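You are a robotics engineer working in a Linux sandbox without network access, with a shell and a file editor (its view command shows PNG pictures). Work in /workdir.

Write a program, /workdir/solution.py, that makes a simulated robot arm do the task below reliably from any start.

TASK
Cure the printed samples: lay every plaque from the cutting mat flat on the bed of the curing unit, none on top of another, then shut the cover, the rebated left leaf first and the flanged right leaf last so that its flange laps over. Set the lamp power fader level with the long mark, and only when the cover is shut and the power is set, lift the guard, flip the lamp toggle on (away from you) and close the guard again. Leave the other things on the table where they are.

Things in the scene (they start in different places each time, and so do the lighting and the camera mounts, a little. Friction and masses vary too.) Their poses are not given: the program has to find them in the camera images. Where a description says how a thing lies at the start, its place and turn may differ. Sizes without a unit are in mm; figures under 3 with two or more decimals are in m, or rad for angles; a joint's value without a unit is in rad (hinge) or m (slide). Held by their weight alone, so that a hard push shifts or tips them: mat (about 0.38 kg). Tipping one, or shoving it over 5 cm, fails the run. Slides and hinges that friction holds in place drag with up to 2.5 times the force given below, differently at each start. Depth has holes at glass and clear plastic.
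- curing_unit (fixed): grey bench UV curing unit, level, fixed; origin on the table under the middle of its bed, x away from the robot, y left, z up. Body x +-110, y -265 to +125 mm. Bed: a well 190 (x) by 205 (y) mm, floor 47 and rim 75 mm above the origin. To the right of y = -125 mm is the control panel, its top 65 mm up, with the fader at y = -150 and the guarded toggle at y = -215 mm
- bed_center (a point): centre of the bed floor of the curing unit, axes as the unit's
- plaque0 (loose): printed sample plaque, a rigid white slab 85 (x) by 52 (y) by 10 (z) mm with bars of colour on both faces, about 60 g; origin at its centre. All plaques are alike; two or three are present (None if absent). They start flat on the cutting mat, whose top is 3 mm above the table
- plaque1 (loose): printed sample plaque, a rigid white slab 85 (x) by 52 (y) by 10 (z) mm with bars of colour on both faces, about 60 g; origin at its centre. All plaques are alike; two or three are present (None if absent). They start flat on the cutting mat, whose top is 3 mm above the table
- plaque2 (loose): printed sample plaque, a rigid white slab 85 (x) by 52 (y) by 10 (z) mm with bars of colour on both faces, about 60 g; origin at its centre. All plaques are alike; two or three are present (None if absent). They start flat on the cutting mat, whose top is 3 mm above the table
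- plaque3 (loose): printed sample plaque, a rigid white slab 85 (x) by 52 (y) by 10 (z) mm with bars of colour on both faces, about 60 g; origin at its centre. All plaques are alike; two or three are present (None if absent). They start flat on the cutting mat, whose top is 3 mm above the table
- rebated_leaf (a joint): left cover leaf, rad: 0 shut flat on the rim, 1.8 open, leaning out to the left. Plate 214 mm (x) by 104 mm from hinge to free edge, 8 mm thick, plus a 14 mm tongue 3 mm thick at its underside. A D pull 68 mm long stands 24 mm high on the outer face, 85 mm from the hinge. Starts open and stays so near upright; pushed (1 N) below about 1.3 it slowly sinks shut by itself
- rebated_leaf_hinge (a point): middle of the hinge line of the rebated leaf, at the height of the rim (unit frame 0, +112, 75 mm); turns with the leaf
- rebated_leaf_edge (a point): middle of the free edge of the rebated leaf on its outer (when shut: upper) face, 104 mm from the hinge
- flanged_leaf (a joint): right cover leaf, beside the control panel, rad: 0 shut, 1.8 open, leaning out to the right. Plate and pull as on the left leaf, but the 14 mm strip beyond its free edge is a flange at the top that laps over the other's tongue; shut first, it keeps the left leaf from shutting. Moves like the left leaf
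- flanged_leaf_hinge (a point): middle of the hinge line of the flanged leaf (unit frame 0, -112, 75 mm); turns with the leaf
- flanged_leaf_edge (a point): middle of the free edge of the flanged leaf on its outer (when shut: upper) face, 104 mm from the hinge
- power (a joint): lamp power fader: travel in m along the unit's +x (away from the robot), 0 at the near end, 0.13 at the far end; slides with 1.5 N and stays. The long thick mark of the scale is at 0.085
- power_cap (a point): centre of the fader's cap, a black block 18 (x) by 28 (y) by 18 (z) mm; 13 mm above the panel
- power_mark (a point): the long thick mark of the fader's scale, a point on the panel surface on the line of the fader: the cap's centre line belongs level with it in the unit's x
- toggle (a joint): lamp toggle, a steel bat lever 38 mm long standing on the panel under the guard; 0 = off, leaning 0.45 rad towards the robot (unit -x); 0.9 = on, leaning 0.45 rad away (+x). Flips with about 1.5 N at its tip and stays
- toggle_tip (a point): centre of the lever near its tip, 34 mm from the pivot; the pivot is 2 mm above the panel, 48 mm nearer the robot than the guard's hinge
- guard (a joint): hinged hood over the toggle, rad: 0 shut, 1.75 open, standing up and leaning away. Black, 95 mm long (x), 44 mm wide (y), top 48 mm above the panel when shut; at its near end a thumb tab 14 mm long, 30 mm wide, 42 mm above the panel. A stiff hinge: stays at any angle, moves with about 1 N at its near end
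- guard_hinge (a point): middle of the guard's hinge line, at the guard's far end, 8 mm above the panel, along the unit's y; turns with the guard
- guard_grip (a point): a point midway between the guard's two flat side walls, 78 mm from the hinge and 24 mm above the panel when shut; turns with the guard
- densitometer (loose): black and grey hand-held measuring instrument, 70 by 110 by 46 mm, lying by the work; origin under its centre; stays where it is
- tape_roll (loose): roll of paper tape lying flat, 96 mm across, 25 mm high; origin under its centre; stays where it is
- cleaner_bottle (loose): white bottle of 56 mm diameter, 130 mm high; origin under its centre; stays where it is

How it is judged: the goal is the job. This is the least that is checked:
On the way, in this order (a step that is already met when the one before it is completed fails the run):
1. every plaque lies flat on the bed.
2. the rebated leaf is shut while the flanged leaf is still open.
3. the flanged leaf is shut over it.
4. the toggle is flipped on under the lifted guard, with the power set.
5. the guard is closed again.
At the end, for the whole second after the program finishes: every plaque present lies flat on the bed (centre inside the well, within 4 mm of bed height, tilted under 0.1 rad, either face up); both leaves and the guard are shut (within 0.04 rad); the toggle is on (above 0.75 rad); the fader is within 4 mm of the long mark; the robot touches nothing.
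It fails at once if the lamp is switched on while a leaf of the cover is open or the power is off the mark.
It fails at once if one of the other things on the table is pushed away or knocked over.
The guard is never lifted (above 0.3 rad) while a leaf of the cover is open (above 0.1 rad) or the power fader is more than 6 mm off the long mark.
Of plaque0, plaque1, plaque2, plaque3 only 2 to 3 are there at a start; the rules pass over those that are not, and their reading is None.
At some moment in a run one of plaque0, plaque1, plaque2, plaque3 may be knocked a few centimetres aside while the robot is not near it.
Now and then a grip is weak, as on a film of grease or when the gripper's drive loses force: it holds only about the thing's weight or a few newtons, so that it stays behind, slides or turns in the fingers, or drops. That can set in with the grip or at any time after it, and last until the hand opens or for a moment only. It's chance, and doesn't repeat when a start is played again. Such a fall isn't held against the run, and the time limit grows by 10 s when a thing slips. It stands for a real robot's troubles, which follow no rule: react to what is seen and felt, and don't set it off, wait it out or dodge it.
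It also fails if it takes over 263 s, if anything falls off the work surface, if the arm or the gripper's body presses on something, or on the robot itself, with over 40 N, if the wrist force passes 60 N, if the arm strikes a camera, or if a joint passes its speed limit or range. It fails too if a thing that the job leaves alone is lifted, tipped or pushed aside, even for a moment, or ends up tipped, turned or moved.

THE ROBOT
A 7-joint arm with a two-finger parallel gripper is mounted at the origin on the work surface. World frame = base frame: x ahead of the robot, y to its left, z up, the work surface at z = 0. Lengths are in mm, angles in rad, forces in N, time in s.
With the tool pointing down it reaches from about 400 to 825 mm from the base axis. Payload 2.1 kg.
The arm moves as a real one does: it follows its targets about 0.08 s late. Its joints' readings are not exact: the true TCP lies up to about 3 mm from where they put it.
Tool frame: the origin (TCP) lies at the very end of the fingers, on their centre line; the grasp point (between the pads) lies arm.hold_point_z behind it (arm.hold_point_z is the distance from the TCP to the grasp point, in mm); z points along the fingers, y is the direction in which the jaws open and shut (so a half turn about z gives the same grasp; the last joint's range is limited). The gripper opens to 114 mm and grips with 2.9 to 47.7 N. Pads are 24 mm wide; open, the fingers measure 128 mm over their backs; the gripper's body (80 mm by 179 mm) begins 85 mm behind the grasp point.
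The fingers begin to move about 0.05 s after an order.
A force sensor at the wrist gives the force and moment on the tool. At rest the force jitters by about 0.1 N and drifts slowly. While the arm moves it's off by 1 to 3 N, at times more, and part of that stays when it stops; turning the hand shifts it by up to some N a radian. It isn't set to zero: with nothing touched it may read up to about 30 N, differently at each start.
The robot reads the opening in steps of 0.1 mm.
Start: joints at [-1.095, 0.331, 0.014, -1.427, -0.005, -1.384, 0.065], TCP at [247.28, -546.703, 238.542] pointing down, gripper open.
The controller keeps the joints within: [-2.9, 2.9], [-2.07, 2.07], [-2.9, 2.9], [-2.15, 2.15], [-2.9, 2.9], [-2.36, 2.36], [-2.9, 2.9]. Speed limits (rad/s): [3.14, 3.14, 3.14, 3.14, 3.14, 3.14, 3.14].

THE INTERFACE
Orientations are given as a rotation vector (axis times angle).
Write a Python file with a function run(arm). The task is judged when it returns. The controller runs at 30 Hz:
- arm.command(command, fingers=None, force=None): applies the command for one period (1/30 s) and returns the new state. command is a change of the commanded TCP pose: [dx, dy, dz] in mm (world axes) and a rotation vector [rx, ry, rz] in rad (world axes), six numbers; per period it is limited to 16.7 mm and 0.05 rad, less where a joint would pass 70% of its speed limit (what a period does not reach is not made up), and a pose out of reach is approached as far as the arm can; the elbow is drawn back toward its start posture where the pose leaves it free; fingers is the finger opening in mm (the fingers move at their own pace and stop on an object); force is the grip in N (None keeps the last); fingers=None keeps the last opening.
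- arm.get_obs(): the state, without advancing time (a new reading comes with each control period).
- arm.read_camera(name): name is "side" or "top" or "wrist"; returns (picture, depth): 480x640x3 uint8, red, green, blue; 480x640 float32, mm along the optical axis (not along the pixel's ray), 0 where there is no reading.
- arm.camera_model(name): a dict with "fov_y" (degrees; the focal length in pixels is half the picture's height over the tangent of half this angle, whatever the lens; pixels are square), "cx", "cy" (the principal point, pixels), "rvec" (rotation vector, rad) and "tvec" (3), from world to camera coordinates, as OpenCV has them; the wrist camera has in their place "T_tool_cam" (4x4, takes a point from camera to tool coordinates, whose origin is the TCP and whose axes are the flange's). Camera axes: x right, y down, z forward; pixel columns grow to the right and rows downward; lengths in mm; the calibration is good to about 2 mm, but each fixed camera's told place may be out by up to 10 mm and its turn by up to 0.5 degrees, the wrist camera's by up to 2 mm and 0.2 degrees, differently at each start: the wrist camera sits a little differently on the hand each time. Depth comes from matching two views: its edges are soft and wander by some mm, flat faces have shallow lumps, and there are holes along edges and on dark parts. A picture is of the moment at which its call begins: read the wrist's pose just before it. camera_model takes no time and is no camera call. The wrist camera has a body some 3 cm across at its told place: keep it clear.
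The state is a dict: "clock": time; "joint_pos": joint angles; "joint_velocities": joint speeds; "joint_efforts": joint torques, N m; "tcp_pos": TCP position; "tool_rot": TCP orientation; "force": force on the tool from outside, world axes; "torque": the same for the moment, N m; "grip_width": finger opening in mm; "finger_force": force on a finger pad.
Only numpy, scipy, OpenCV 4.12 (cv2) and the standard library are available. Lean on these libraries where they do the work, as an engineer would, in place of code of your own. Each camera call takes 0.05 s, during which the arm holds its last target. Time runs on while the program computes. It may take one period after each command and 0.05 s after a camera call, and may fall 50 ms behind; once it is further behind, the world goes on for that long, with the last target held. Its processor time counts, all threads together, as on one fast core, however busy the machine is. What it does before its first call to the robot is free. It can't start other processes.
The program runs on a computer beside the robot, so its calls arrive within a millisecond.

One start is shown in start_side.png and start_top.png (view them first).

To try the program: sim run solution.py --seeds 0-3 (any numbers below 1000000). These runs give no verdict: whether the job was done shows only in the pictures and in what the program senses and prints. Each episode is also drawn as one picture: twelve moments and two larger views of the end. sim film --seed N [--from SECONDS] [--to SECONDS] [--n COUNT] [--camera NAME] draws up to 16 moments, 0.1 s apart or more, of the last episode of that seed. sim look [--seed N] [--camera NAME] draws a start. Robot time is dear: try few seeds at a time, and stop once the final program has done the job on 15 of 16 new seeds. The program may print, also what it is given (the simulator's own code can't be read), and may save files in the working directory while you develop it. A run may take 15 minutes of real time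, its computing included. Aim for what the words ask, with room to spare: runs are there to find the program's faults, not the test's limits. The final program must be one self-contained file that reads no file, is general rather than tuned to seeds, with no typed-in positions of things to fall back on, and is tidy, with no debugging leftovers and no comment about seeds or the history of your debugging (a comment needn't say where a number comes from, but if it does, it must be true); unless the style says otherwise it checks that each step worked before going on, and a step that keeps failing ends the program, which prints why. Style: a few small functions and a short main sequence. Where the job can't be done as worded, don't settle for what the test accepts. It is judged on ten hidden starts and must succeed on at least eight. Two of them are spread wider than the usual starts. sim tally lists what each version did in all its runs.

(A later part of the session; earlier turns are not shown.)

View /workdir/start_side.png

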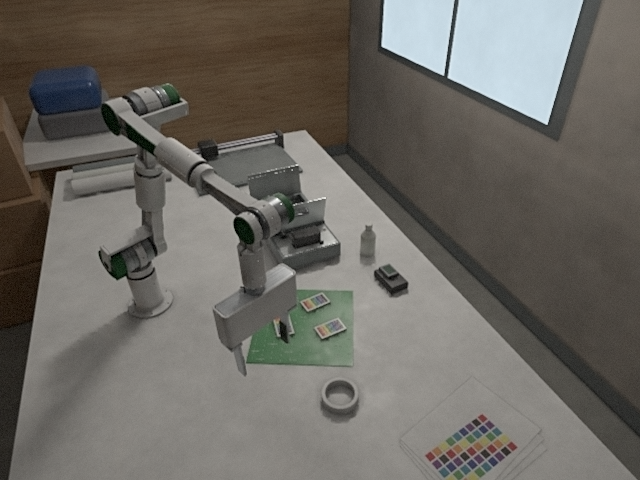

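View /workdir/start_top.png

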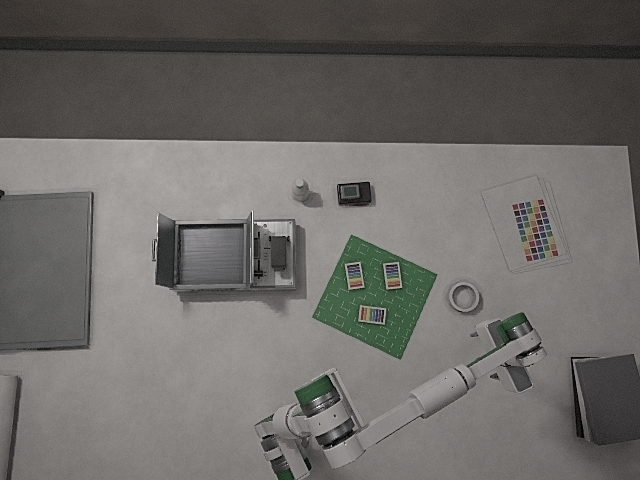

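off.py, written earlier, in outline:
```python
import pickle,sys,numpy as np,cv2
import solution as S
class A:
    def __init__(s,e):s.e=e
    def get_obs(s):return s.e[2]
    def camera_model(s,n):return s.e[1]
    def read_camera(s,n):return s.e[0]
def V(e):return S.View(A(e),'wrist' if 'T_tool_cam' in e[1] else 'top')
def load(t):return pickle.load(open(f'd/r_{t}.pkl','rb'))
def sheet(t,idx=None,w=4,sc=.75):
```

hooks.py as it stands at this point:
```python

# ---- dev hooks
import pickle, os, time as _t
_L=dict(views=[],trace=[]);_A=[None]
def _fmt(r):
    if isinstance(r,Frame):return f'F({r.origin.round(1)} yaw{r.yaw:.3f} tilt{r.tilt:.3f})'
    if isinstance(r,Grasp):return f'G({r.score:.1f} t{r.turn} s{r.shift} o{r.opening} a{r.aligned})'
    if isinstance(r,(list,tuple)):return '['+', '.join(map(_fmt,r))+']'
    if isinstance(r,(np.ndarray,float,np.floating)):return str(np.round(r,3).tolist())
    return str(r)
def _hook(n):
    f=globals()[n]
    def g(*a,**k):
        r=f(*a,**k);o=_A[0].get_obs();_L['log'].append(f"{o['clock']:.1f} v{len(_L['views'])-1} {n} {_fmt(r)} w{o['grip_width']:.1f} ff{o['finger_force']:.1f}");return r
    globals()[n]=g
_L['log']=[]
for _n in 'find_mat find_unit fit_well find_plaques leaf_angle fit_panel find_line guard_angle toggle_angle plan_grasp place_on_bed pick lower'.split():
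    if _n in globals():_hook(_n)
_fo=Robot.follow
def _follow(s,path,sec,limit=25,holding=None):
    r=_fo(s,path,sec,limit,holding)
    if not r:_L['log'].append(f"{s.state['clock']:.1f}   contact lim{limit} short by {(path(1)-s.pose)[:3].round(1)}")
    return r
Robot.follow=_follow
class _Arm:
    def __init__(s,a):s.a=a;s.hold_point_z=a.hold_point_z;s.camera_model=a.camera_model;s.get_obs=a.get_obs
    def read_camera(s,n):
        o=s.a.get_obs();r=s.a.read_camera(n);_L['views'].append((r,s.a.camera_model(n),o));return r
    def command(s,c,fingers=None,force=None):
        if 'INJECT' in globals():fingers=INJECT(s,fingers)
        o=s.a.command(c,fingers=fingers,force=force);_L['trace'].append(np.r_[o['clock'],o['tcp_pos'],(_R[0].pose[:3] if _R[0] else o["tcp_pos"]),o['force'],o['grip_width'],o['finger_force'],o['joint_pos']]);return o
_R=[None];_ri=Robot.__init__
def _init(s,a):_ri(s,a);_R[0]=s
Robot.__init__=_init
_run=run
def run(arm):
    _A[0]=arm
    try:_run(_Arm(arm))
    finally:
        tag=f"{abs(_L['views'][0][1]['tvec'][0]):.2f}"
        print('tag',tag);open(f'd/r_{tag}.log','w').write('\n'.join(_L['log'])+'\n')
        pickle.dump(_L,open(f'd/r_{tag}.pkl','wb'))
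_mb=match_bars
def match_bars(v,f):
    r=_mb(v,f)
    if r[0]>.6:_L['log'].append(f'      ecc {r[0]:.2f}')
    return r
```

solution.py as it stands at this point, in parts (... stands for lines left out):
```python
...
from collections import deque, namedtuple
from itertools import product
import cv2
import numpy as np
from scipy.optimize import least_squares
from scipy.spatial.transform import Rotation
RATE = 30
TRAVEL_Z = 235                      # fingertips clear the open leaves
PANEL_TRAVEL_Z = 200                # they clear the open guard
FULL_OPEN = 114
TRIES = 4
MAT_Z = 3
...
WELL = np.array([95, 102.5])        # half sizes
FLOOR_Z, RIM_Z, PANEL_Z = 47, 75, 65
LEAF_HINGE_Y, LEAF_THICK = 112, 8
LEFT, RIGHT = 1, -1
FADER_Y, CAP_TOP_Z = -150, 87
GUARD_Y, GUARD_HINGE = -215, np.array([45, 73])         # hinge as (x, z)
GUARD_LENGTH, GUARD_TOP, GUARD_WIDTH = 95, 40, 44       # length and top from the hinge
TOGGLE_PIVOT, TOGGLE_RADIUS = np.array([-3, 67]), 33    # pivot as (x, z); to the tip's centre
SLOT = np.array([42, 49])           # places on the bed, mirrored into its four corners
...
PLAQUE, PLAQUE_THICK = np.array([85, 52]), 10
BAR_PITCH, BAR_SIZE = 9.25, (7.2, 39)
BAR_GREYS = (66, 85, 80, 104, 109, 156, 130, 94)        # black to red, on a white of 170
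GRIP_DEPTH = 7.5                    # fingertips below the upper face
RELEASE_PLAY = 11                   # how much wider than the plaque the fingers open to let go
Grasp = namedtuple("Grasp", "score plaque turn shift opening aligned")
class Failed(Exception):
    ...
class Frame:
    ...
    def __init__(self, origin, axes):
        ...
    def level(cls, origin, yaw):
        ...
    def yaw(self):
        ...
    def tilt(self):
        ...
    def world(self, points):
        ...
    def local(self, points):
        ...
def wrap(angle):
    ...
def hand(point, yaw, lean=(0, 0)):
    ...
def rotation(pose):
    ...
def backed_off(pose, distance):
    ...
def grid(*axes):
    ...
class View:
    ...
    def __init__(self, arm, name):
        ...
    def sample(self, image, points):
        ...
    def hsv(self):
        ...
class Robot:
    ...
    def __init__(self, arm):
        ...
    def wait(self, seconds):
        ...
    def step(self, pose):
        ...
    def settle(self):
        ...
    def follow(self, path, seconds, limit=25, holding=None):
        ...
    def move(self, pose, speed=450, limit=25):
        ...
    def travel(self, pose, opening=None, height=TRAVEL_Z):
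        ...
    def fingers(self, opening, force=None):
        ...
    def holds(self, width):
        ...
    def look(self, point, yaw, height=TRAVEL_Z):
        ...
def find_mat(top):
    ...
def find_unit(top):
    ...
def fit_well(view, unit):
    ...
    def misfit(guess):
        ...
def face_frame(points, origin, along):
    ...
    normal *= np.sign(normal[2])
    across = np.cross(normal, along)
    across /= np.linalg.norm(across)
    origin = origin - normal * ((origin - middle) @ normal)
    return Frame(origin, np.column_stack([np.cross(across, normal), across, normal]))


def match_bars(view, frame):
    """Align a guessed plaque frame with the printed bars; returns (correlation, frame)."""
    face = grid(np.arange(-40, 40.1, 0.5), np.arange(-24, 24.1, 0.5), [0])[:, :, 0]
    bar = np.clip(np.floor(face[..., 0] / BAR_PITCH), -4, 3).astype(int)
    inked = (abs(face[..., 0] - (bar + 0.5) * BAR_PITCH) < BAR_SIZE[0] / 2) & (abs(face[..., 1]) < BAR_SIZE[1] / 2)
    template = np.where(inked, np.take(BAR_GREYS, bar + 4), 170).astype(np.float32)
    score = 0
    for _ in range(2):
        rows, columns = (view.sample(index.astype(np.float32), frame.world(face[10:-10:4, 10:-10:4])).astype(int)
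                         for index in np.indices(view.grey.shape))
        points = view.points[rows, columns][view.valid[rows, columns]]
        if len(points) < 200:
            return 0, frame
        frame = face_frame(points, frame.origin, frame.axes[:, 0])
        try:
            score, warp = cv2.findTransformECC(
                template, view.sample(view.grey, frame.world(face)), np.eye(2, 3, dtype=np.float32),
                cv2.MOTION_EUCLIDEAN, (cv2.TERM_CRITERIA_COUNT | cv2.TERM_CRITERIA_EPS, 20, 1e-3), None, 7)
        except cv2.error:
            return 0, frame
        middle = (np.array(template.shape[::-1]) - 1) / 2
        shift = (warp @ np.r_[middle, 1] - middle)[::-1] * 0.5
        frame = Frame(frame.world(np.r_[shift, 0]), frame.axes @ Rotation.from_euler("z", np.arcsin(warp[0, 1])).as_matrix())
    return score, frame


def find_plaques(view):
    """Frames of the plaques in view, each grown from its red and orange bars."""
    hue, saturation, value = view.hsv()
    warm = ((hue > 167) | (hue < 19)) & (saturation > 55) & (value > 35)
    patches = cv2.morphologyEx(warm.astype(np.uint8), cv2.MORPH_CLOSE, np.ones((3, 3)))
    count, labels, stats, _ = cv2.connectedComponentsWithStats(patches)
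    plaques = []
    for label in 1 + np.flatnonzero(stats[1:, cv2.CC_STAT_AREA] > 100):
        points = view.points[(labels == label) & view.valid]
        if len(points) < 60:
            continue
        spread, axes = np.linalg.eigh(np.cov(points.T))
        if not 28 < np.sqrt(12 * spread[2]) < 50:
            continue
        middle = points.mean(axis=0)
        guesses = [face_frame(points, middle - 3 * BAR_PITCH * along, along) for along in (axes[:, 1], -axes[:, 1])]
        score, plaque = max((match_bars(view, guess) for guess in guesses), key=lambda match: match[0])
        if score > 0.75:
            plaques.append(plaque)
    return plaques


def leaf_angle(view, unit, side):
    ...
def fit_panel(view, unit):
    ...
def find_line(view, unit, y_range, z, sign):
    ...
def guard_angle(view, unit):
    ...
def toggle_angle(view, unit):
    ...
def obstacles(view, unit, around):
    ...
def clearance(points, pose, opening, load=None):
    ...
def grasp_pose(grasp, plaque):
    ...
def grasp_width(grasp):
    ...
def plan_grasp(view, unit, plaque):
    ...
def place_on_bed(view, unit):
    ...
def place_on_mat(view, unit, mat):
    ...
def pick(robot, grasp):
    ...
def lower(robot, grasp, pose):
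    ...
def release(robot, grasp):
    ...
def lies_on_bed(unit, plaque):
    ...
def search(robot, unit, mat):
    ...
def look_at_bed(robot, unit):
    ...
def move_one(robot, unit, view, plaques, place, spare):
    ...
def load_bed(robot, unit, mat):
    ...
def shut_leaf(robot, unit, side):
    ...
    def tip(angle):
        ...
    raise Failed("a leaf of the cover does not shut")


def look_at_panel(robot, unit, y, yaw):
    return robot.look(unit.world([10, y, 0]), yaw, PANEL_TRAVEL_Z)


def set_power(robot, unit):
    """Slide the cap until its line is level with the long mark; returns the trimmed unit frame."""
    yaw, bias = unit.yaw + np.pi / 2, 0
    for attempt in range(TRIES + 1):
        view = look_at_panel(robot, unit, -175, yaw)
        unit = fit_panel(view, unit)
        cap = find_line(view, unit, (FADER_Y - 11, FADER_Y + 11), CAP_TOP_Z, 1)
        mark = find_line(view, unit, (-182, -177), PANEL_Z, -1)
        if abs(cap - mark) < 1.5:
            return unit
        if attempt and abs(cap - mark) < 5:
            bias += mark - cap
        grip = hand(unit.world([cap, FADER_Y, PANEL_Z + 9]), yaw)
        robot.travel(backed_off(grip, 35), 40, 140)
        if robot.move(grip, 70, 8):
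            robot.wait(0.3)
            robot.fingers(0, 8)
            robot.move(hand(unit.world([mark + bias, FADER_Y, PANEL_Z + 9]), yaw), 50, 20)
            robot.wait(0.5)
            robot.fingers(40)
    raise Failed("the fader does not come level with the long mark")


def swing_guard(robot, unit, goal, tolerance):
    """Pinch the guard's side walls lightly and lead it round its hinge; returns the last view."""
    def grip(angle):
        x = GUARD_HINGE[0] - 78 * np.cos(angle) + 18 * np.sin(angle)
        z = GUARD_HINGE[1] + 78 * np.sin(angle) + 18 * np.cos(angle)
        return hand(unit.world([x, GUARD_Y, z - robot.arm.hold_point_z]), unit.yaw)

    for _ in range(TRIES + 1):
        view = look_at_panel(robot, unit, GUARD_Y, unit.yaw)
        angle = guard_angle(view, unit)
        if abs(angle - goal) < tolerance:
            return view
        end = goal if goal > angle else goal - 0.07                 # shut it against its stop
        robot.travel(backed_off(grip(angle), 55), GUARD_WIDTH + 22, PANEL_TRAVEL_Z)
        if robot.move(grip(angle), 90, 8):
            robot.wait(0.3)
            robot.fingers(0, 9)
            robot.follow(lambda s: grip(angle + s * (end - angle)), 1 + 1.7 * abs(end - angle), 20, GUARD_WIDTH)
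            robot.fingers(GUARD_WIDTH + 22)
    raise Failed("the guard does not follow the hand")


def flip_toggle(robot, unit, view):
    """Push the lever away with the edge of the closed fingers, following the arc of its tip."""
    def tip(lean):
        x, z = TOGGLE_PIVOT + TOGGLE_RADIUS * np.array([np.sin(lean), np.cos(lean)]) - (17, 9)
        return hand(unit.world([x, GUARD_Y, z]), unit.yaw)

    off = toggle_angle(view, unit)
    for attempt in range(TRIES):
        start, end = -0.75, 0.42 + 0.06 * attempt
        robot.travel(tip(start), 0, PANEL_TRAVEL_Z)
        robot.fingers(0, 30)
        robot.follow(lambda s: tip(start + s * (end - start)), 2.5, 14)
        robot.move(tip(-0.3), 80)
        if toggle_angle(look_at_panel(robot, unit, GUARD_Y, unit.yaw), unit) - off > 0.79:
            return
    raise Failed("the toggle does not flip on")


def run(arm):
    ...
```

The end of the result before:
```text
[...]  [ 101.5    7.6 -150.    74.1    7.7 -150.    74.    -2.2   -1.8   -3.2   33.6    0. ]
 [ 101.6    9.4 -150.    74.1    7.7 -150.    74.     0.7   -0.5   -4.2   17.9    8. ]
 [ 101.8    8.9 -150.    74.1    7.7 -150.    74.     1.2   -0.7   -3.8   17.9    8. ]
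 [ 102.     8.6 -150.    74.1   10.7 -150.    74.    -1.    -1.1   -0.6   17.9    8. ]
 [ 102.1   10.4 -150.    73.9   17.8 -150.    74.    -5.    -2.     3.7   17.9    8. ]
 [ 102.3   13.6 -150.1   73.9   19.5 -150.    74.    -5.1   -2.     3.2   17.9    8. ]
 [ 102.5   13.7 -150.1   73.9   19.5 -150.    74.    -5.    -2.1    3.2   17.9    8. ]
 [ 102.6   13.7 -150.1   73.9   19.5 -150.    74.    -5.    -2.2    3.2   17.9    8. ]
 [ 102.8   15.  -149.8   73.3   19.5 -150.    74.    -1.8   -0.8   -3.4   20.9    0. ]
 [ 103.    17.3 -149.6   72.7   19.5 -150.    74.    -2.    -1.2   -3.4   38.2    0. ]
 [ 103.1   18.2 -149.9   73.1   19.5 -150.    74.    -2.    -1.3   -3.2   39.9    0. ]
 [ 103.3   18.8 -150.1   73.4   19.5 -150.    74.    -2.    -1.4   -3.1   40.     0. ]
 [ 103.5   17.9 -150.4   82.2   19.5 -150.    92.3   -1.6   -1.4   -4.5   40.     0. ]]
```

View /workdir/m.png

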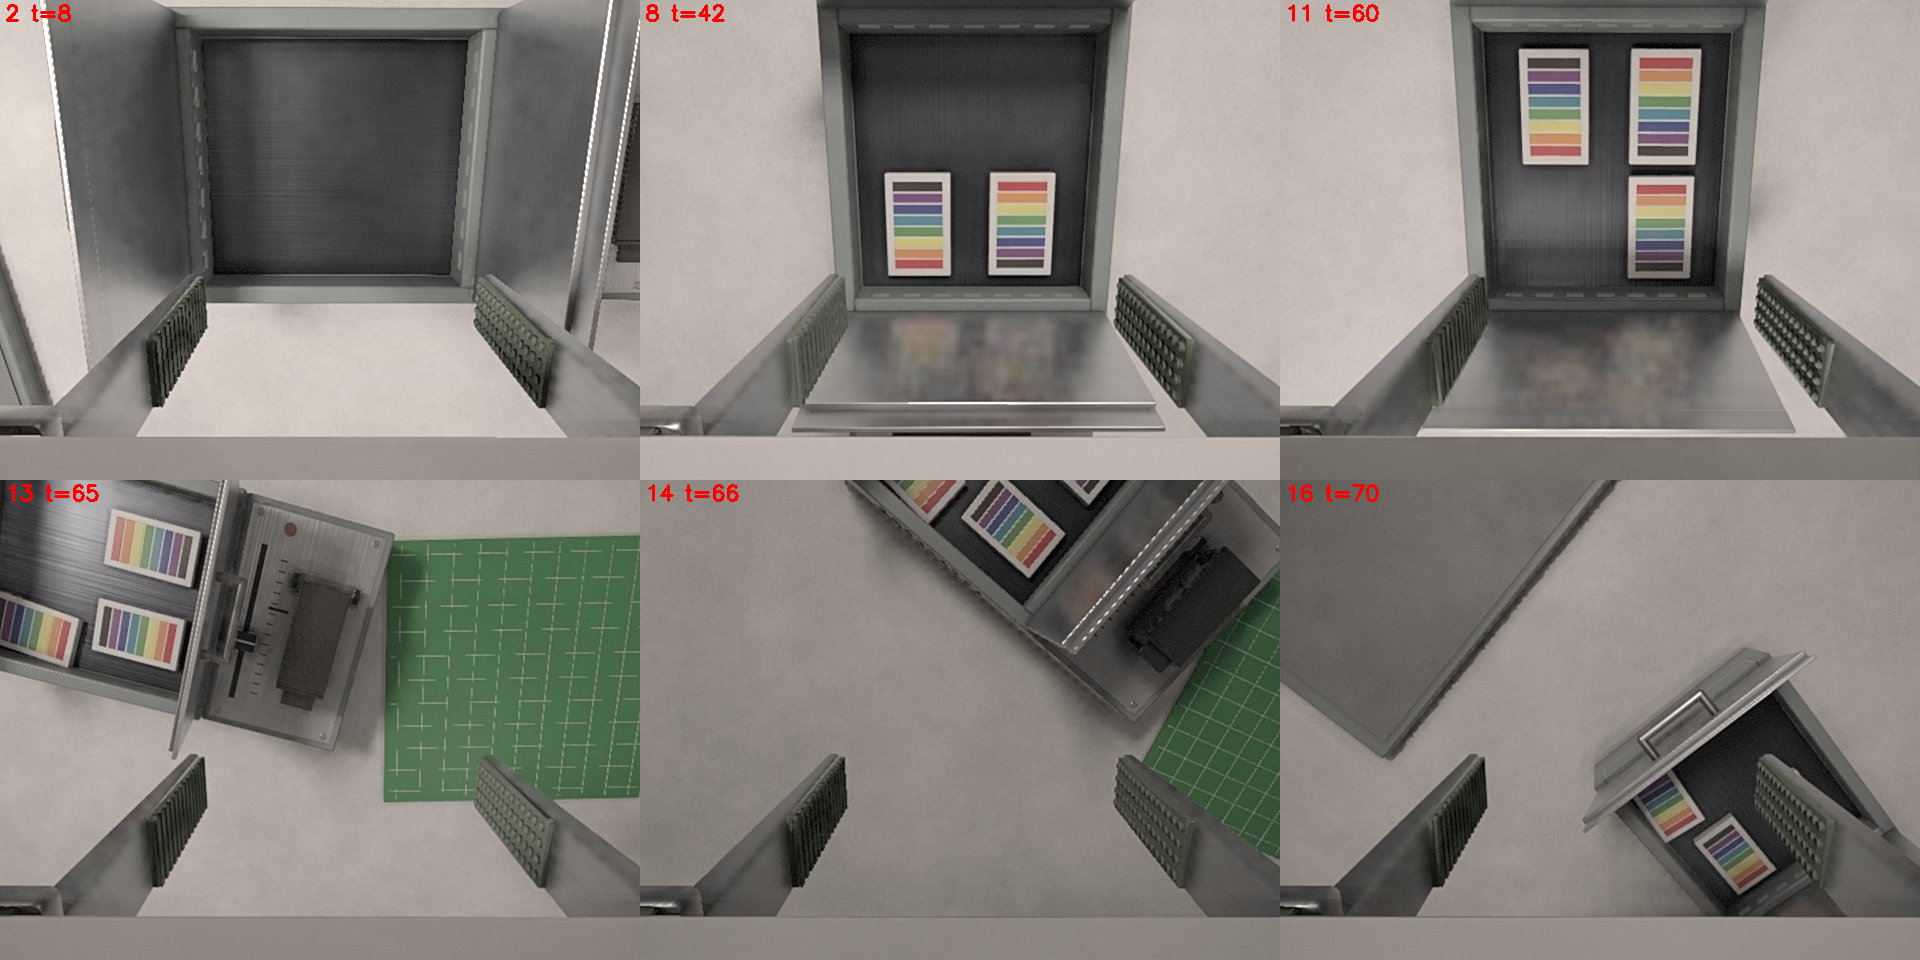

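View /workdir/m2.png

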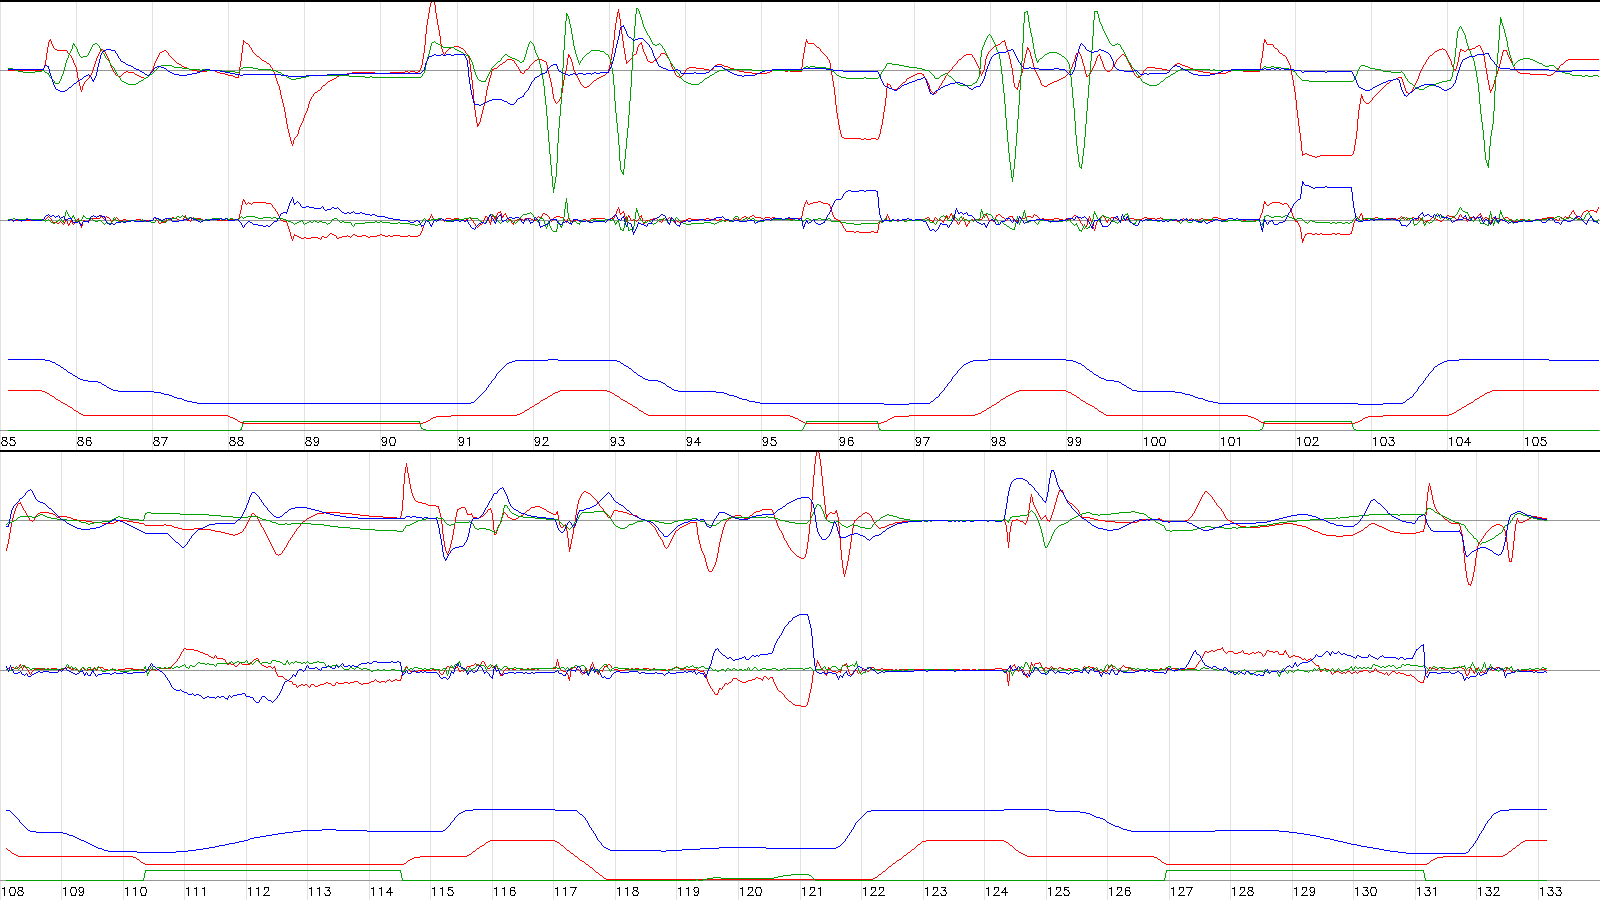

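```bash
cd /workdir; cat > a3.py <<'E'
from off import *
v=V(load('102.77')['views'][11]);mb=S.match_bars;ims=[]
face=S.grid(np.arange(-50,50.1,.5),np.arange(-35,35.1,.5),[0])[:,:,0]
def f(v,g):
    s,r=mb(v,g);print(g.origin.round(1),round(g.yaw,2),round(g.tilt,2),'->',round(s,2),r.origin.round(1),round(r.yaw,2),round(r.tilt,2))
    ims.append(np.vstack([v.sample(v.image,q.world(face))[...,::-1] for q in(g,r)]));return s,r
S.match_bars=f;S.find_plaques(v);cv2.imwrite('m.png',np.hstack(ims))
h,s,_=v.hsv();print(h[175:215,380],s[175:215,380])
E
python3 a3.py
```

```text
[464.9 215.9  57.7] 1.47 0.01 -> 0.25 [468.5 220.6  63.1] 1.57 0.55
[470.3 271.1  57.5] -1.67 0.01 -> 0.97 [470.1 270.7  57.6] -1.66 0.01
[553.  262.9  57.7] 1.46 0.02 -> 0.96 [553.6 263.5  57.3] 1.48 0.01
[559.1 318.1  56.8] -1.68 0.02 -> 0.31 [559.8 314.7  51.3] -1.7 0.19
[473.7 310.   57.8] 1.48 0.01 -> 0 [477.9 308.4  56.5] 1.5 0.02
[478.7 365.3  57.7] -1.66 0.01 -> 0.74 [478.5 365.9  57.8] -1.66 0.0
[10 13 13 13 13 12 12  8  5  3  1  0  0  0  0  0  0  1  3  5  8 10 11 12
 12 12 12 12 12 13 15 17 20 23 24 24 25 25 25 25] [ 20  18  17  18  18  21  23  28  38  59  89 112 119 121 122 122 119 113
  96  78  76  89 102 110 115 117 117 114 109  99  85  75  72  76  82  86
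  88  89  87  82]
```

```bash
cd /workdir; python3 -c "
import cv2;cv2.imwrite('m.png',cv2.resize(cv2.imread('m.png'),None,fx=2,fy=2))"; cat >> a3.py <<'E'
e=cv2.findTransformECC
def g(t,i,*a):
    r=e(t,i,*a);print(round(r[0],3),r[1].round(2).ravel(),np.corrcoef(t.ravel(),i.ravel())[0,1].round(2));return r
cv2.findTransformECC=g;S.find_plaques(v)
E
cp m.png m2.png; python3 a3.py | tail -18
```

View /workdir/m2.png

```text
  88  89  87  82]
0.221 [ 1.   -0.05 11.98  0.05  1.    0.72] 0.22
0.251 [ 1.000e+00  1.000e-02 -1.176e+01 -1.000e-02  1.000e+00  5.000e-02] 0.2
[464.9 215.9  57.7] 1.47 0.01 -> 0.25 [468.5 220.6  63.1] 1.57 0.55
0.964 [ 1.    0.   -0.59 -0.    1.    1.01] 0.89
0.973 [ 1.    0.    0.   -0.    1.   -0.01] 0.93
[470.3 271.1  57.5] -1.67 0.01 -> 0.97 [470.1 270.7  57.6] -1.66 0.01
0.95 [ 1.    0.02 -2.41 -0.02  1.    2.09] 0.83
0.96 [ 1.   -0.    0.01  0.    1.   -0.  ] 0.93
[553.  262.9  57.7] 1.46 0.02 -> 0.96 [553.6 263.5  57.3] 1.48 0.01
0.299 [ 1.   -0.05  7.5   0.05  1.    1.9 ] 0.25
0.31 [ 1.    0.03 -3.25 -0.03  1.    1.85] 0.27
[559.1 318.1  56.8] -1.68 0.02 -> 0.31 [559.8 314.7  51.3] -1.7 0.19
0.103 [  1.     0.02 -10.33  -0.02   1.    -1.46] 0.22
[473.7 310.   57.8] 1.48 0.01 -> 0 [477.9 308.4  56.5] 1.5 0.02
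0.735 [ 1.    0.01 -1.04 -0.01  1.   -1.1 ] 0.75
0.744 [ 1.   -0.   -0.    0.    1.    0.23] 0.64
[478.7 365.3  57.7] -1.66 0.01 -> 0.74 [478.5 365.9  57.8] -1.66 0.0
```

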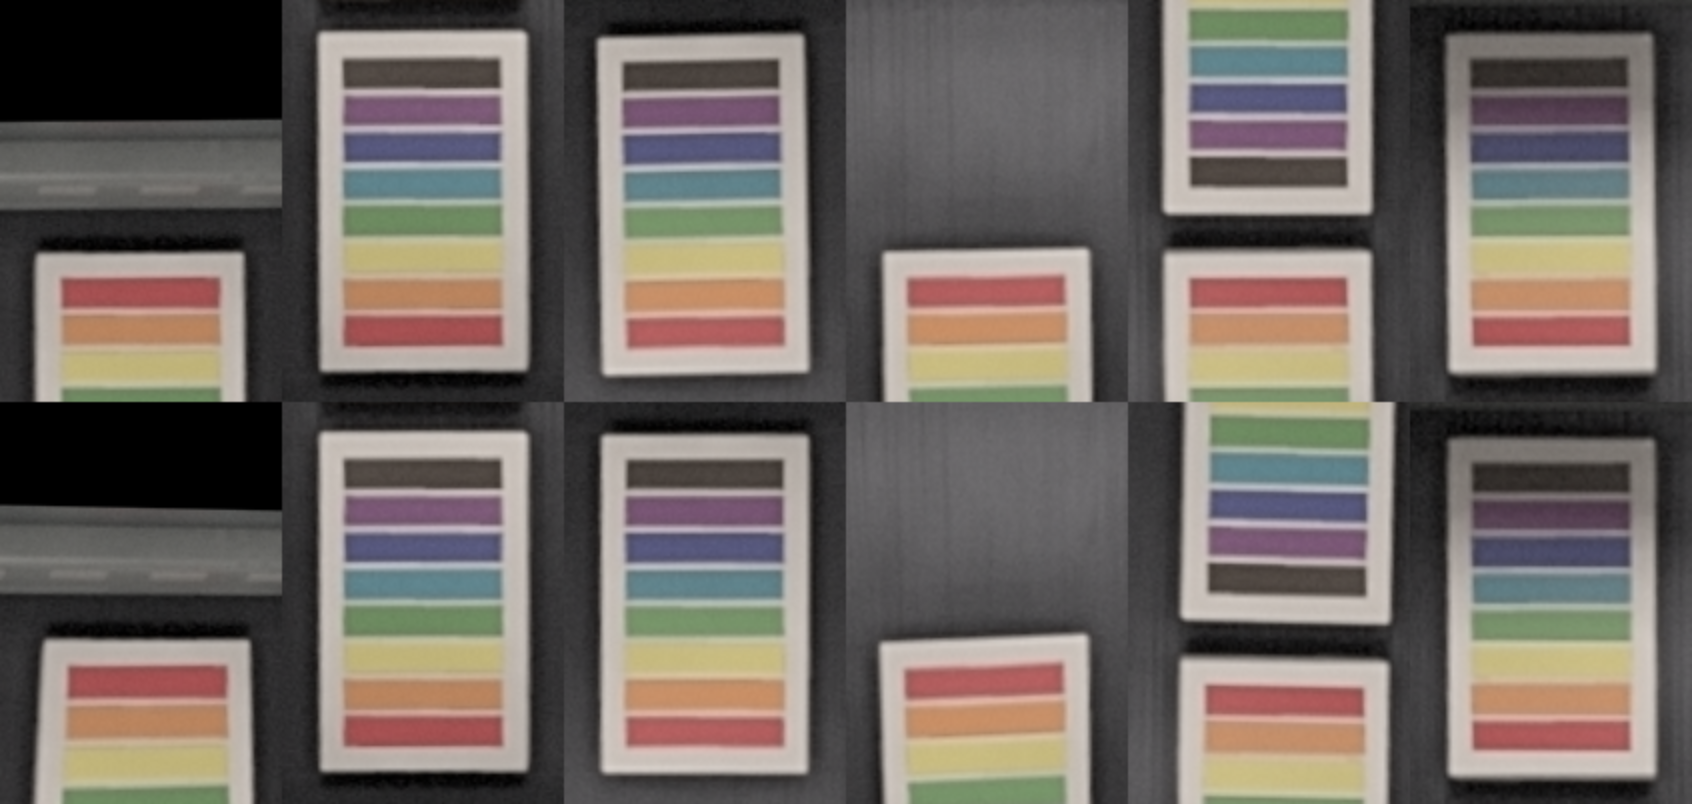

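```bash
cd /workdir; cat > p2.py <<'E'
exec(open('ed.py').read())
rep('def match_bars(','''def without_shadows(patch):
    return patch / (cv2.GaussianBlur(patch, (0, 0), 10) + 5)


def match_bars(''')
rep("template = np.where(inked, np.take(BAR_GREYS, bar + 4), 170).astype(np.float32)","template = without_shadows(np.where(inked, np.take(BAR_GREYS, bar + 4), 170).astype(np.float32))")
rep('''        try:
            score, warp = cv2.findTransformECC(
                template, view.sample(view.grey, frame.world(face)), np.eye(2, 3, dtype=np.float32),
                cv2.MOTION_EUCLIDEAN, (cv2.TERM_CRITERIA_COUNT | cv2.TERM_CRITERIA_EPS, 20, 1e-3), None, 7)
''','''        patch = without_shadows(view.sample(view.grey, frame.world(face)))
        try:
            score, warp = cv2.findTransformECC(
                template, patch, np.eye(2, 3, dtype=np.float32), cv2.MOTION_EUCLIDEAN,
                (cv2.TERM_CRITERIA_COUNT | cv2.TERM_CRITERIA_EPS, 20, 1e-3), None, 7)
''')
rep("score > 0.75","score > 0.65")
between("def set_power","def swing_guard",'''def slide_cap(robot, unit, yaw, start, goal):
    """Grip the cap and take the fingers to unit x = goal; returns the x at which they let go."""
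    def at(x):
        return hand(unit.world([x, FADER_Y, PANEL_Z + 9]), yaw)

    def measured():
        return unit.local(robot.state["tcp_pos"])[0]

    robot.travel(backed_off(at(start), 35), 40, 140)
    if not robot.move(at(start), 70, 8):
        return None
    robot.wait(0.3)
    robot.fingers(0, 8)
    way = np.sign(goal - measured())
    near = goal - 5 * way if abs(goal - start) > 5 else start
    if robot.move(at(near), 50, 20):
        for x in near + way * np.arange(0, 16, 0.15):       # the wrist gives: stop on the measured place
            if way * (goal - measured()) < 0.4:
                break
            robot.step(at(x))
    end = measured()
    robot.step(at(end))
    robot.fingers(40)
    return end


def set_power(robot, unit):
    """Slide the cap until its line is level with the long mark; returns the trimmed unit frame."""
    yaw, released = unit.yaw + np.pi / 2, None
    for _ in range(TRIES + 2):
        view = look_at_panel(robot, unit, -175, yaw)
        unit = fit_panel(view, unit)
        cap = find_line(view, unit, (FADER_Y - 11, FADER_Y + 11), CAP_TOP_Z, 1)
        mark = find_line(view, unit, (-182, -177), PANEL_Z, -1)
        if abs(cap - mark) < 1.6:
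            return unit
        offset = 0 if released is None or abs(released - cap) > 5 else released - cap      # camera to fingers
        released = slide_cap(robot, unit, yaw, cap + offset, mark + offset)
    raise Failed("the fader does not come level with the long mark")


''')
rep("0.42 + 0.06 * attempt","0.36 + 0.07 * attempt")
open('solution.py','w').write(s)
E
python3 p2.py; cat > a4.py <<'E'
from off import *
import glob
mb=S.match_bars;sc=[]
def f(v,g):
    r=mb(v,g);sc.append(round(r[0],2));return r
S.match_bars=f
for p in glob.glob('d/r_*.pkl'):
    for e in pickle.load(open(p,'rb'))['views'][1:]:S.find_plaques(V(e))
import collections;print(sorted(collections.Counter(np.floor(np.array(sc)*20)/20).items()))
E
python3 a4.py
sed -i 's/place_on_bed pick/place_on_bed slide_cap pick/; s/if r\[0\]>.6/if .5<r[0]<.88/' hooks.py
cat > go.sh <<'E'
mkdir -p old; mv d/r_* old/ 2>/dev/null; cat solution.py hooks.py $2 > dev.py; sim run dev.py --seeds $1
E
sh go.sh 2-5;  grep -hv -e find_plaques -e place_on_bed -e fit_panel -e find_mat d/r_*.log
```

```text
[(np.float64(0.0), 19), (np.float64(0.05), 1), (np.float64(0.1), 14), (np.float64(0.15), 15), (np.float64(0.6), 1), (np.float64(0.85), 2), (np.float64(0.9), 10), (np.float64(0.95), 28)]
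seed 2: ran (138.29 s, 1.52 s of it while the program computed)
  peaks (forces smoothed over 0.04 s; joint_speed as a share of its limit): {'wrist_N': 16.89, 'joint_speed': 0.66}
  printed:
    a plaque stayed behind
    done: plaques loaded, cover shut, power set, lamp on, guard closed
    tag 102.77
seed 3: ran (122.27 s, 1.34 s of it while the program computed)
  peaks (forces smoothed over 0.04 s; joint_speed as a share of its limit): {'wrist_N': 9.77, 'joint_speed': 0.69}
  printed:
    done: plaques loaded, cover shut, power set, lamp on, guard closed
    tag 88.05
seed 4: ran (106.71 s, 1.09 s of it while the program computed)
  peaks (forces smoothed over 0.04 s; joint_speed as a share of its limit): {'wrist_N': 14.93, 'joint_speed': 0.53}
  printed:
    done: plaques loaded, cover shut, power set, lamp on, guard closed
    tag 76.28
seed 5: ran (121.11 s, 1.31 s of it while the program computed)
  peaks (forces smoothed over 0.04 s; joint_speed as a share of its limit): {'wrist_N': 14.11, 'joint_speed': 0.61}
  printed:
    done: plaques loaded, cover shut, power set, lamp on, guard closed
    tag 83.29
seed 2 drawn, picture: /workdir/pics/film_10_2.png
seed 3 drawn, picture: /workdir/pics/film_10_3.png
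seed 4 drawn, picture: /workdir/pics/film_10_4.png
seed 5 drawn, picture: /workdir/pics/film_10_5.png
4 run
1.5 v0 find_unit F([529.5 307.2   0. ] yaw-0.100 tilt0.000) w113.6 ff0.0
6.0 v1 fit_well F([516.7 311.3   1. ] yaw-0.092 tilt0.000) w113.6 ff0.0
10.5 v3 plan_grasp G(11.8 t0 s0 o72 a0) w113.6 ff0.0
10.5 v3 plan_grasp G(11.5 t0 s0 o72 a0) w113.6 ff0.0
10.5 v3 plan_grasp G(11.9 t2 s0 o72 a0) w113.6 ff0.0
16.6 v4 pick False w72.0 ff0.0
22.1 v6 plan_grasp G(11.8 t0 s0 o72 a0) w113.6 ff0.0
22.1 v6 plan_grasp G(11.6 t0 s0 o72 a0) w113.6 ff0.0
22.1 v6 plan_grasp G(11.8 t2 s0 o72 a0) w113.6 ff0.0
27.4 v7 pick True w51.7 ff30.0
34.0 v7 lower True w51.7 ff30.0
39.7 v9 plan_grasp G(11.6 t0 s0 o72 a0) w113.6 ff0.0
39.7 v9 plan_grasp G(11.9 t2 s0 o72 a0) w113.6 ff0.0
44.9 v10 pick True w51.7 ff30.0
50.9 v10 lower True w51.7 ff30.0
56.6 v12 plan_grasp G(11.6 t0 s0 o72 a0) w113.6 ff0.0
62.5 v13 pick True w51.7 ff30.0
69.3 v13 lower True w51.7 ff30.0
84.8 v16 leaf_angle -0.011 w113.6 ff0.0
92.7 v17 leaf_angle -0.009 w113.6 ff0.0
95.2 v18 find_line -19.75 w113.6 ff0.0
95.2 v18 find_line 15.5 w113.6 ff0.0
100.9 v18 slide_cap 15.189 w40.0 ff0.0
102.8 v19 find_line 15.0 w113.6 ff0.0
102.8 v19 find_line 15.5 w113.6 ff0.0
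105.4 v20 guard_angle 0.0 w113.6 ff0.0
114.5 v21 guard_angle 1.665 w113.6 ff0.0
114.5 v21 toggle_angle -0.465 w113.6 ff0.0
121.0 v22 toggle_angle 0.399 w113.6 ff0.0
121.8 v23 guard_angle 1.66 w113.6 ff0.0
130.9 v24 guard_angle 0.03 w113.6 ff0.0
137.0 v25 guard_angle 0.0 w113.6 ff0.0
1.5 v0 find_unit F([569.5 232.2   0. ] yaw-0.100 tilt0.000) w113.6 ff0.0
5.8 v1 fit_well F([569.5 227.3  -1.3] yaw-0.088 tilt0.000) w113.6 ff0.0
9.1 v3 plan_grasp G(11.8 t2 s0 o72 a0) w113.6 ff0.0
9.1 v3 plan_grasp G(11.5 t0 s0 o72 a0) w113.6 ff0.0
14.6 v4 pick True w51.7 ff30.0
22.1 v4 lower True w51.7 ff30.0
28.6 v6 plan_grasp G(11.5 t0 s0 o72 a0) w113.6 ff0.0
35.0 v7 pick True w51.7 ff30.0
42.9 v7 lower True w51.7 ff30.1
58.0 v10 leaf_angle -0.009 w113.6 ff0.0
65.9 v11 leaf_angle -0.008 w113.6 ff0.0
68.5 v12 find_line -61.5 w113.6 ff0.0
68.5 v12 find_line 12.75 w113.6 ff0.0
75.4 v12 slide_cap 12.389 w40.0 ff0.0
77.2 v13 find_line 11.5 w113.6 ff0.0
77.2 v13 find_line 12.5 w113.6 ff0.0
79.9 v14 guard_angle 0.0 w113.6 ff0.0
89.1 v15 guard_angle 1.705 w113.6 ff0.0
89.1 v15 toggle_angle -0.485 w113.6 ff0.0
93.0   contact lim14 short by [ 0.9 -0.1 -0.3]
95.4 v16 toggle_angle 0.373 w113.6 ff0.0
96.2 v17 guard_angle 1.71 w113.6 ff0.0
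105.4 v18 guard_angle 0.0 w113.6 ff0.0
1.5 v0 find_unit F([567.7 237.3   0. ] yaw-0.075 tilt0.000) w113.6 ff0.0
5.8 v1 fit_well F([562.3 241.4   0.6] yaw-0.042 tilt0.000) w113.6 ff0.0
9.2 v3 plan_grasp G(11.7 t0 s0 o72 a0) w113.6 ff0.0
9.2 v3 plan_grasp G(11.5 t0 s0 o72 a0) w113.6 ff0.0
9.2 v3 plan_grasp G(11.6 t2 s0 o72 a0) w113.6 ff0.0
15.1 v4 pick True w51.7 ff30.0
22.4 v4 lower True w51.7 ff30.0
28.3 v6 plan_grasp G(11.7 t0 s0 o72 a0) w113.6 ff0.0
28.3 v6 plan_grasp G(11.6 t2 s0 o72 a0) w113.6 ff0.0
34.8 v7 pick True w51.7 ff30.0
39.8 v7 lower True w51.7 ff30.0
45.7 v9 plan_grasp G(11.5 t2 s0 o72 a0) w113.6 ff0.0
51.7 v10 pick True w51.7 ff30.0
57.0 v10 lower True w51.7 ff30.0
72.6 v13 leaf_angle -0.01 w113.6 ff0.0
80.5 v14 leaf_angle -0.01 w113.6 ff0.0
83.0 v15 find_line -58.25 w113.6 ff0.0
83.0 v15 find_line 12.5 w113.6 ff0.0
89.9 v15 slide_cap 12.183 w40.0 ff0.0
91.8 v16 find_line 12.0 w113.6 ff0.0
91.8 v16 find_line 12.5 w113.6 ff0.0
94.5 v17 guard_angle 0.0 w113.6 ff0.0
103.6 v18 guard_angle 1.655 w113.6 ff0.0
103.6 v18 toggle_angle -0.43 w113.6 ff0.0
107.6   contact lim14 short by [ 0.4 -0.  -0.1]
109.9 v19 toggle_angle 0.399 w113.6 ff0.0
110.8 v20 guard_angle 1.655 w113.6 ff0.0
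119.8 v21 guard_angle 0.0 w113.6 ff0.0
1.5 v0 find_unit F([470.8 287.5   0. ] yaw0.025 tilt0.000) w113.6 ff0.0
5.9 v1 fit_well F([467.8 302.2   1.5] yaw0.028 tilt0.000) w113.6 ff0.0
10.0 v3 plan_grasp G(11.7 t0 s0 o72 a0) w113.6 ff0.0
10.0 v3 plan_grasp G(11.8 t2 s0 o72 a0) w113.6 ff0.0
10.0 v3 plan_grasp G(11.6 t2 s0 o72 a0) w113.6 ff0.0
      ecc 0.85
15.5 v4 pick True w51.6 ff30.0
21.1 v4 lower True w51.6 ff30.0
27.4 v6 plan_grasp G(11.7 t0 s0 o72 a0) w113.6 ff0.0
27.4 v6 plan_grasp G(11.6 t2 s0 o72 a0) w113.6 ff0.0
32.9 v7 pick True w51.6 ff30.0
39.0 v7 lower True w51.6 ff30.0
45.3 v9 plan_grasp G(11.6 t2 s0 o72 a0) w113.6 ff0.0
51.5 v10 pick True w51.9 ff6.6
57.6   contact lim5 short by [ 0.   0.  -3.9]
57.6 v10 lower True w50.8 ff30.0
73.6 v13 leaf_angle -0.009 w113.6 ff0.0
81.5 v14 leaf_angle -0.008 w113.6 ff0.0
84.0 v15 find_line -30.75 w113.6 ff0.0
84.0 v15 find_line 13.25 w113.6 ff0.0
91.1 v15 slide_cap 12.9 w40.0 ff0.0
93.0 v16 find_line 12.0 w113.6 ff0.0
93.0 v16 find_line 13.0 w113.6 ff0.0
95.7 v17 guard_angle 0.0 w113.6 ff0.0
104.8 v18 guard_angle 1.61 w113.6 ff0.0
104.8 v18 toggle_angle -0.484 w113.6 ff0.0
111.2 v19 toggle_angle 0.413 w113.6 ff0.0
112.0 v20 guard_angle 1.61 w113.6 ff0.0
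121.0 v21 guard_angle 0.0 w113.6 ff0.0
/workdir/solution.py:275: RuntimeWarning: invalid value encountered in divide
  across /= np.linalg.norm(across)
```

```bash
cd /workdir; sim film --seed 5 --from 50.5 --to 58.5 --n 12 --camera wrist; sim film --seed 2 --from 14.5 --to 16.7 --n 8 --camera wrist; python3 -c "
from off import *
np.set_printoptions(suppress=True,linewidth=150)
for t,a,b,k in(('83.29',50.3,58,6),('102.77',14.5,16.7,2),('61.92',53,60,12)):
  T=np.array(pickle.load(open(('old' if t=='61.92' else 'd')+f'/r_{t}.pkl','rb'))['trace']);print(T[(T[:,0]>a)&(T[:,0]<b)][::k][:,[0,1,2,3,9,10,11]].round(1))"
```

View /workdir/pics/film_10_5.png

```text
picture: /workdir/pics/part_1_5.png
picture: /workdir/pics/part_2_2.png
[[  50.3  466.8 -151.4   12.7   -2.3   72.     0. ]
 [  50.5  466.7 -151.4    7.    -2.2   72.     0. ]
 [  50.7  466.8 -151.3    5.1   -2.3   69.1    0. ]
 [  50.9  466.8 -151.2    5.    -1.9   51.7   30. ]
 [  51.1  466.8 -151.3    5.    -0.9   51.7   30. ]
 [  51.3  462.5 -150.4   10.9   -3.3   51.7   30. ]
 [  51.5  466.2 -152.2   39.2   -2.8   51.7   30. ]
 [  51.7  466.5 -152.1   61.7   -2.    51.7   30. ]
 [  51.9  464.8 -151.3   75.8   -3.6   51.7   30. ]
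 [  52.1  465.8 -151.4  129.1   -2.9   51.7   30. ]
 [  52.3  466.8 -152.   195.8   -3.1   51.7   30. ]
 [  52.5  467.5 -150.5  233.1   -1.3   51.7   30. ]
 [  52.7  467.2 -148.   236.    -2.7   51.7   30. ]
 [  52.9  472.4 -109.1  236.3   -3.3   51.7   30. ]
 [  53.1  480.9  -43.4  236.5   -3.2   51.7   30. ]
 [  53.3  489.6   40.4  236.    -3.1   51.7   30. ]
 [  53.5  500.5  131.4  236.1   -1.5   51.7   30. ]
 [  53.7  511.   211.5  236.1   -2.9   51.7   30. ]
 [  53.9  517.5  267.9  236.    -3.1   51.7   30. ]
 [  54.1  520.8  293.   235.5   -2.7   51.7   30. ]
 [  54.3  522.4  292.2  235.3   -2.2   51.7   30. ]
 [  54.5  523.3  290.8  235.1   -2.2   51.7   30. ]
 [  54.7  523.2  292.4  231.1   -2.1   51.7   30. ]
 [  54.9  523.4  293.5  206.9   -1.9   51.7   30. ]
 [  55.1  521.6  292.3  171.8   -2.4   51.7   30. ]
 [  55.3  521.4  292.4  132.8   -3.    51.7   30. ]
 [  55.5  521.2  292.4   98.6   -2.2   51.7   30. ]
 [  55.7  521.8  292.5   77.    -3.2   51.7   30. ]
 [  55.9  522.3  292.7   72.1   -2.3   51.7   30. ]
 [  56.1  522.6  292.8   70.    -2.5   51.7   30. ]
 [  56.3  522.4  292.7   65.1   -2.7   51.7   30. ]
 [  56.5  522.4  292.7   59.3   -2.6   51.7   30. ]
 [  56.7  522.4  292.7   53.9   -2.7   51.7   30. ]
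 [  56.9  522.4  292.7   50.2   -2.8   51.7   30. ]
 [  57.1  522.5  292.8   49.3   -2.2   54.7    0. ]
 [  57.3  522.   292.5   48.7   -2.1   62.8    0. ]
 [  57.5  521.6  292.2   48.4   -1.9   63.     0. ]
 [  57.7  520.2  291.4   53.7   -2.1   63.     0. ]
 [  57.9  522.2  292.4   77.9   -2.4   63.     0. ]]
[[  14.5  460.1 -114.     6.2  -12.6   72.     0. ]
 [  14.6  460.2 -114.     5.6  -12.    72.     0. ]
 [  14.7  460.2 -114.1    5.4  -11.9   69.1    0. ]
 [  14.7  460.2 -114.1    5.4  -12.1   61.6    0. ]
 [  14.8  460.2 -114.1    5.4  -12.2   52.9    0. ]
 [  14.9  460.2 -114.1    5.4  -12.1   51.7   30. ]
 [  14.9  460.2 -114.1    5.4  -12.2   51.7   30. ]
 [  15.   460.2 -114.1    5.4  -12.1   51.7   30. ]
 [  15.1  460.2 -114.1    5.4  -12.    52.     4. ]
 [  15.1  460.1 -114.     5.4  -11.9   52.     1.3]
 [  15.2  457.9 -113.5    6.5  -13.    52.     1.2]
 [  15.3  456.3 -113.2   11.3  -13.2   52.     1.2]
 [  15.3  456.6 -113.5   19.6  -11.8   36.7    0. ]
 [  15.4  458.3 -114.    29.6  -11.7   18.8    0. ]
 [  15.5  458.7 -114.    39.6  -11.4    5.     0. ]
 [  15.5  459.  -114.1   48.8  -12.6    1.2    0. ]
 [  15.6  459.3 -114.2   56.6  -11.5    0.5    0. ]
 [  15.7  459.7 -114.3   62.   -11.7    0.5    0. ]
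 [  15.7  459.9 -114.2   64.4  -11.6    1.     0. ]
 [  15.8  459.7 -114.1   64.8  -12.1    6.8    0. ]
 [  15.9  459.6 -114.1   64.8  -12.3   15.1    0. ]
 [  15.9  459.7 -114.1   64.9  -12.2   23.9    0. ]
 [  16.   459.8 -114.2   65.   -12.2   32.8    0. ]
 [  16.1  459.8 -114.2   65.1  -12.1   41.8    0. ]
 [  16.1  459.9 -114.3   65.2  -12.2   50.9    0. ]
 [  16.2  460.  -114.3   65.3  -12.1   59.8    0. ]
 [  16.3  460.  -114.3   65.4  -12.2   68.1    0. ]
 [  16.3  460.  -114.3   65.4  -12.1   71.     0. ]
 [  16.4  460.1 -114.    65.5  -12.3   71.7    0. ]
 [  16.5  460.3 -113.8   65.5  -12.3   72.     0. ]
 [  16.5  460.3 -113.6   65.5  -12.2   72.     0. ]
 [  16.6  460.4 -113.6   65.5  -12.2   72.     0. ]
 [  16.7  460.2 -113.7   65.7  -13.    72.     0. ]]
[[ 53.  546.5 -90.6   6.8  -3.4  52.9   0.2]
 [ 53.4 543.8 -89.9   7.4  -4.2  51.6  28.3]
 [ 53.8 547.  -89.7  59.2  -4.2  51.6  28.3]
 [ 54.2 545.2 -89.5 109.1  -3.9  51.6  28.3]
 [ 54.6 546.9 -90.1 226.7  -3.7  51.6  28.3]
 [ 55.  546.8 -82.8 236.4  -3.6  51.6  28.3]
 [ 55.4 541.3 -37.7 236.6  -2.2  51.6  28.3]
 [ 55.8 531.5  36.  236.7  -4.1  51.6  28.3]
 [ 56.2 517.5 124.  236.5  -3.5  51.6  28.3]
 [ 56.6 504.5 210.3 236.7  -4.3  51.6  28.3]
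 [ 57.  496.4 275.9 236.7  -3.6  51.6  28.3]
 [ 57.4 492.4 307.6 236.6  -3.5  51.6  28.3]
 [ 57.8 493.  308.3 235.2  -3.8  51.6  28.3]
 [ 58.2 493.9 308.9 216.8  -4.   51.6  28.3]
 [ 58.6 493.8 307.9 146.4  -3.6  51.6  28.3]
 [ 59.  493.7 307.5  83.7  -4.1  51.6  28.3]
 [ 59.4 493.5 308.3  72.5  -3.9  51.6  28.3]
 [ 59.8 493.3 308.2  62.7  -4.5  51.6  28.3]]
```

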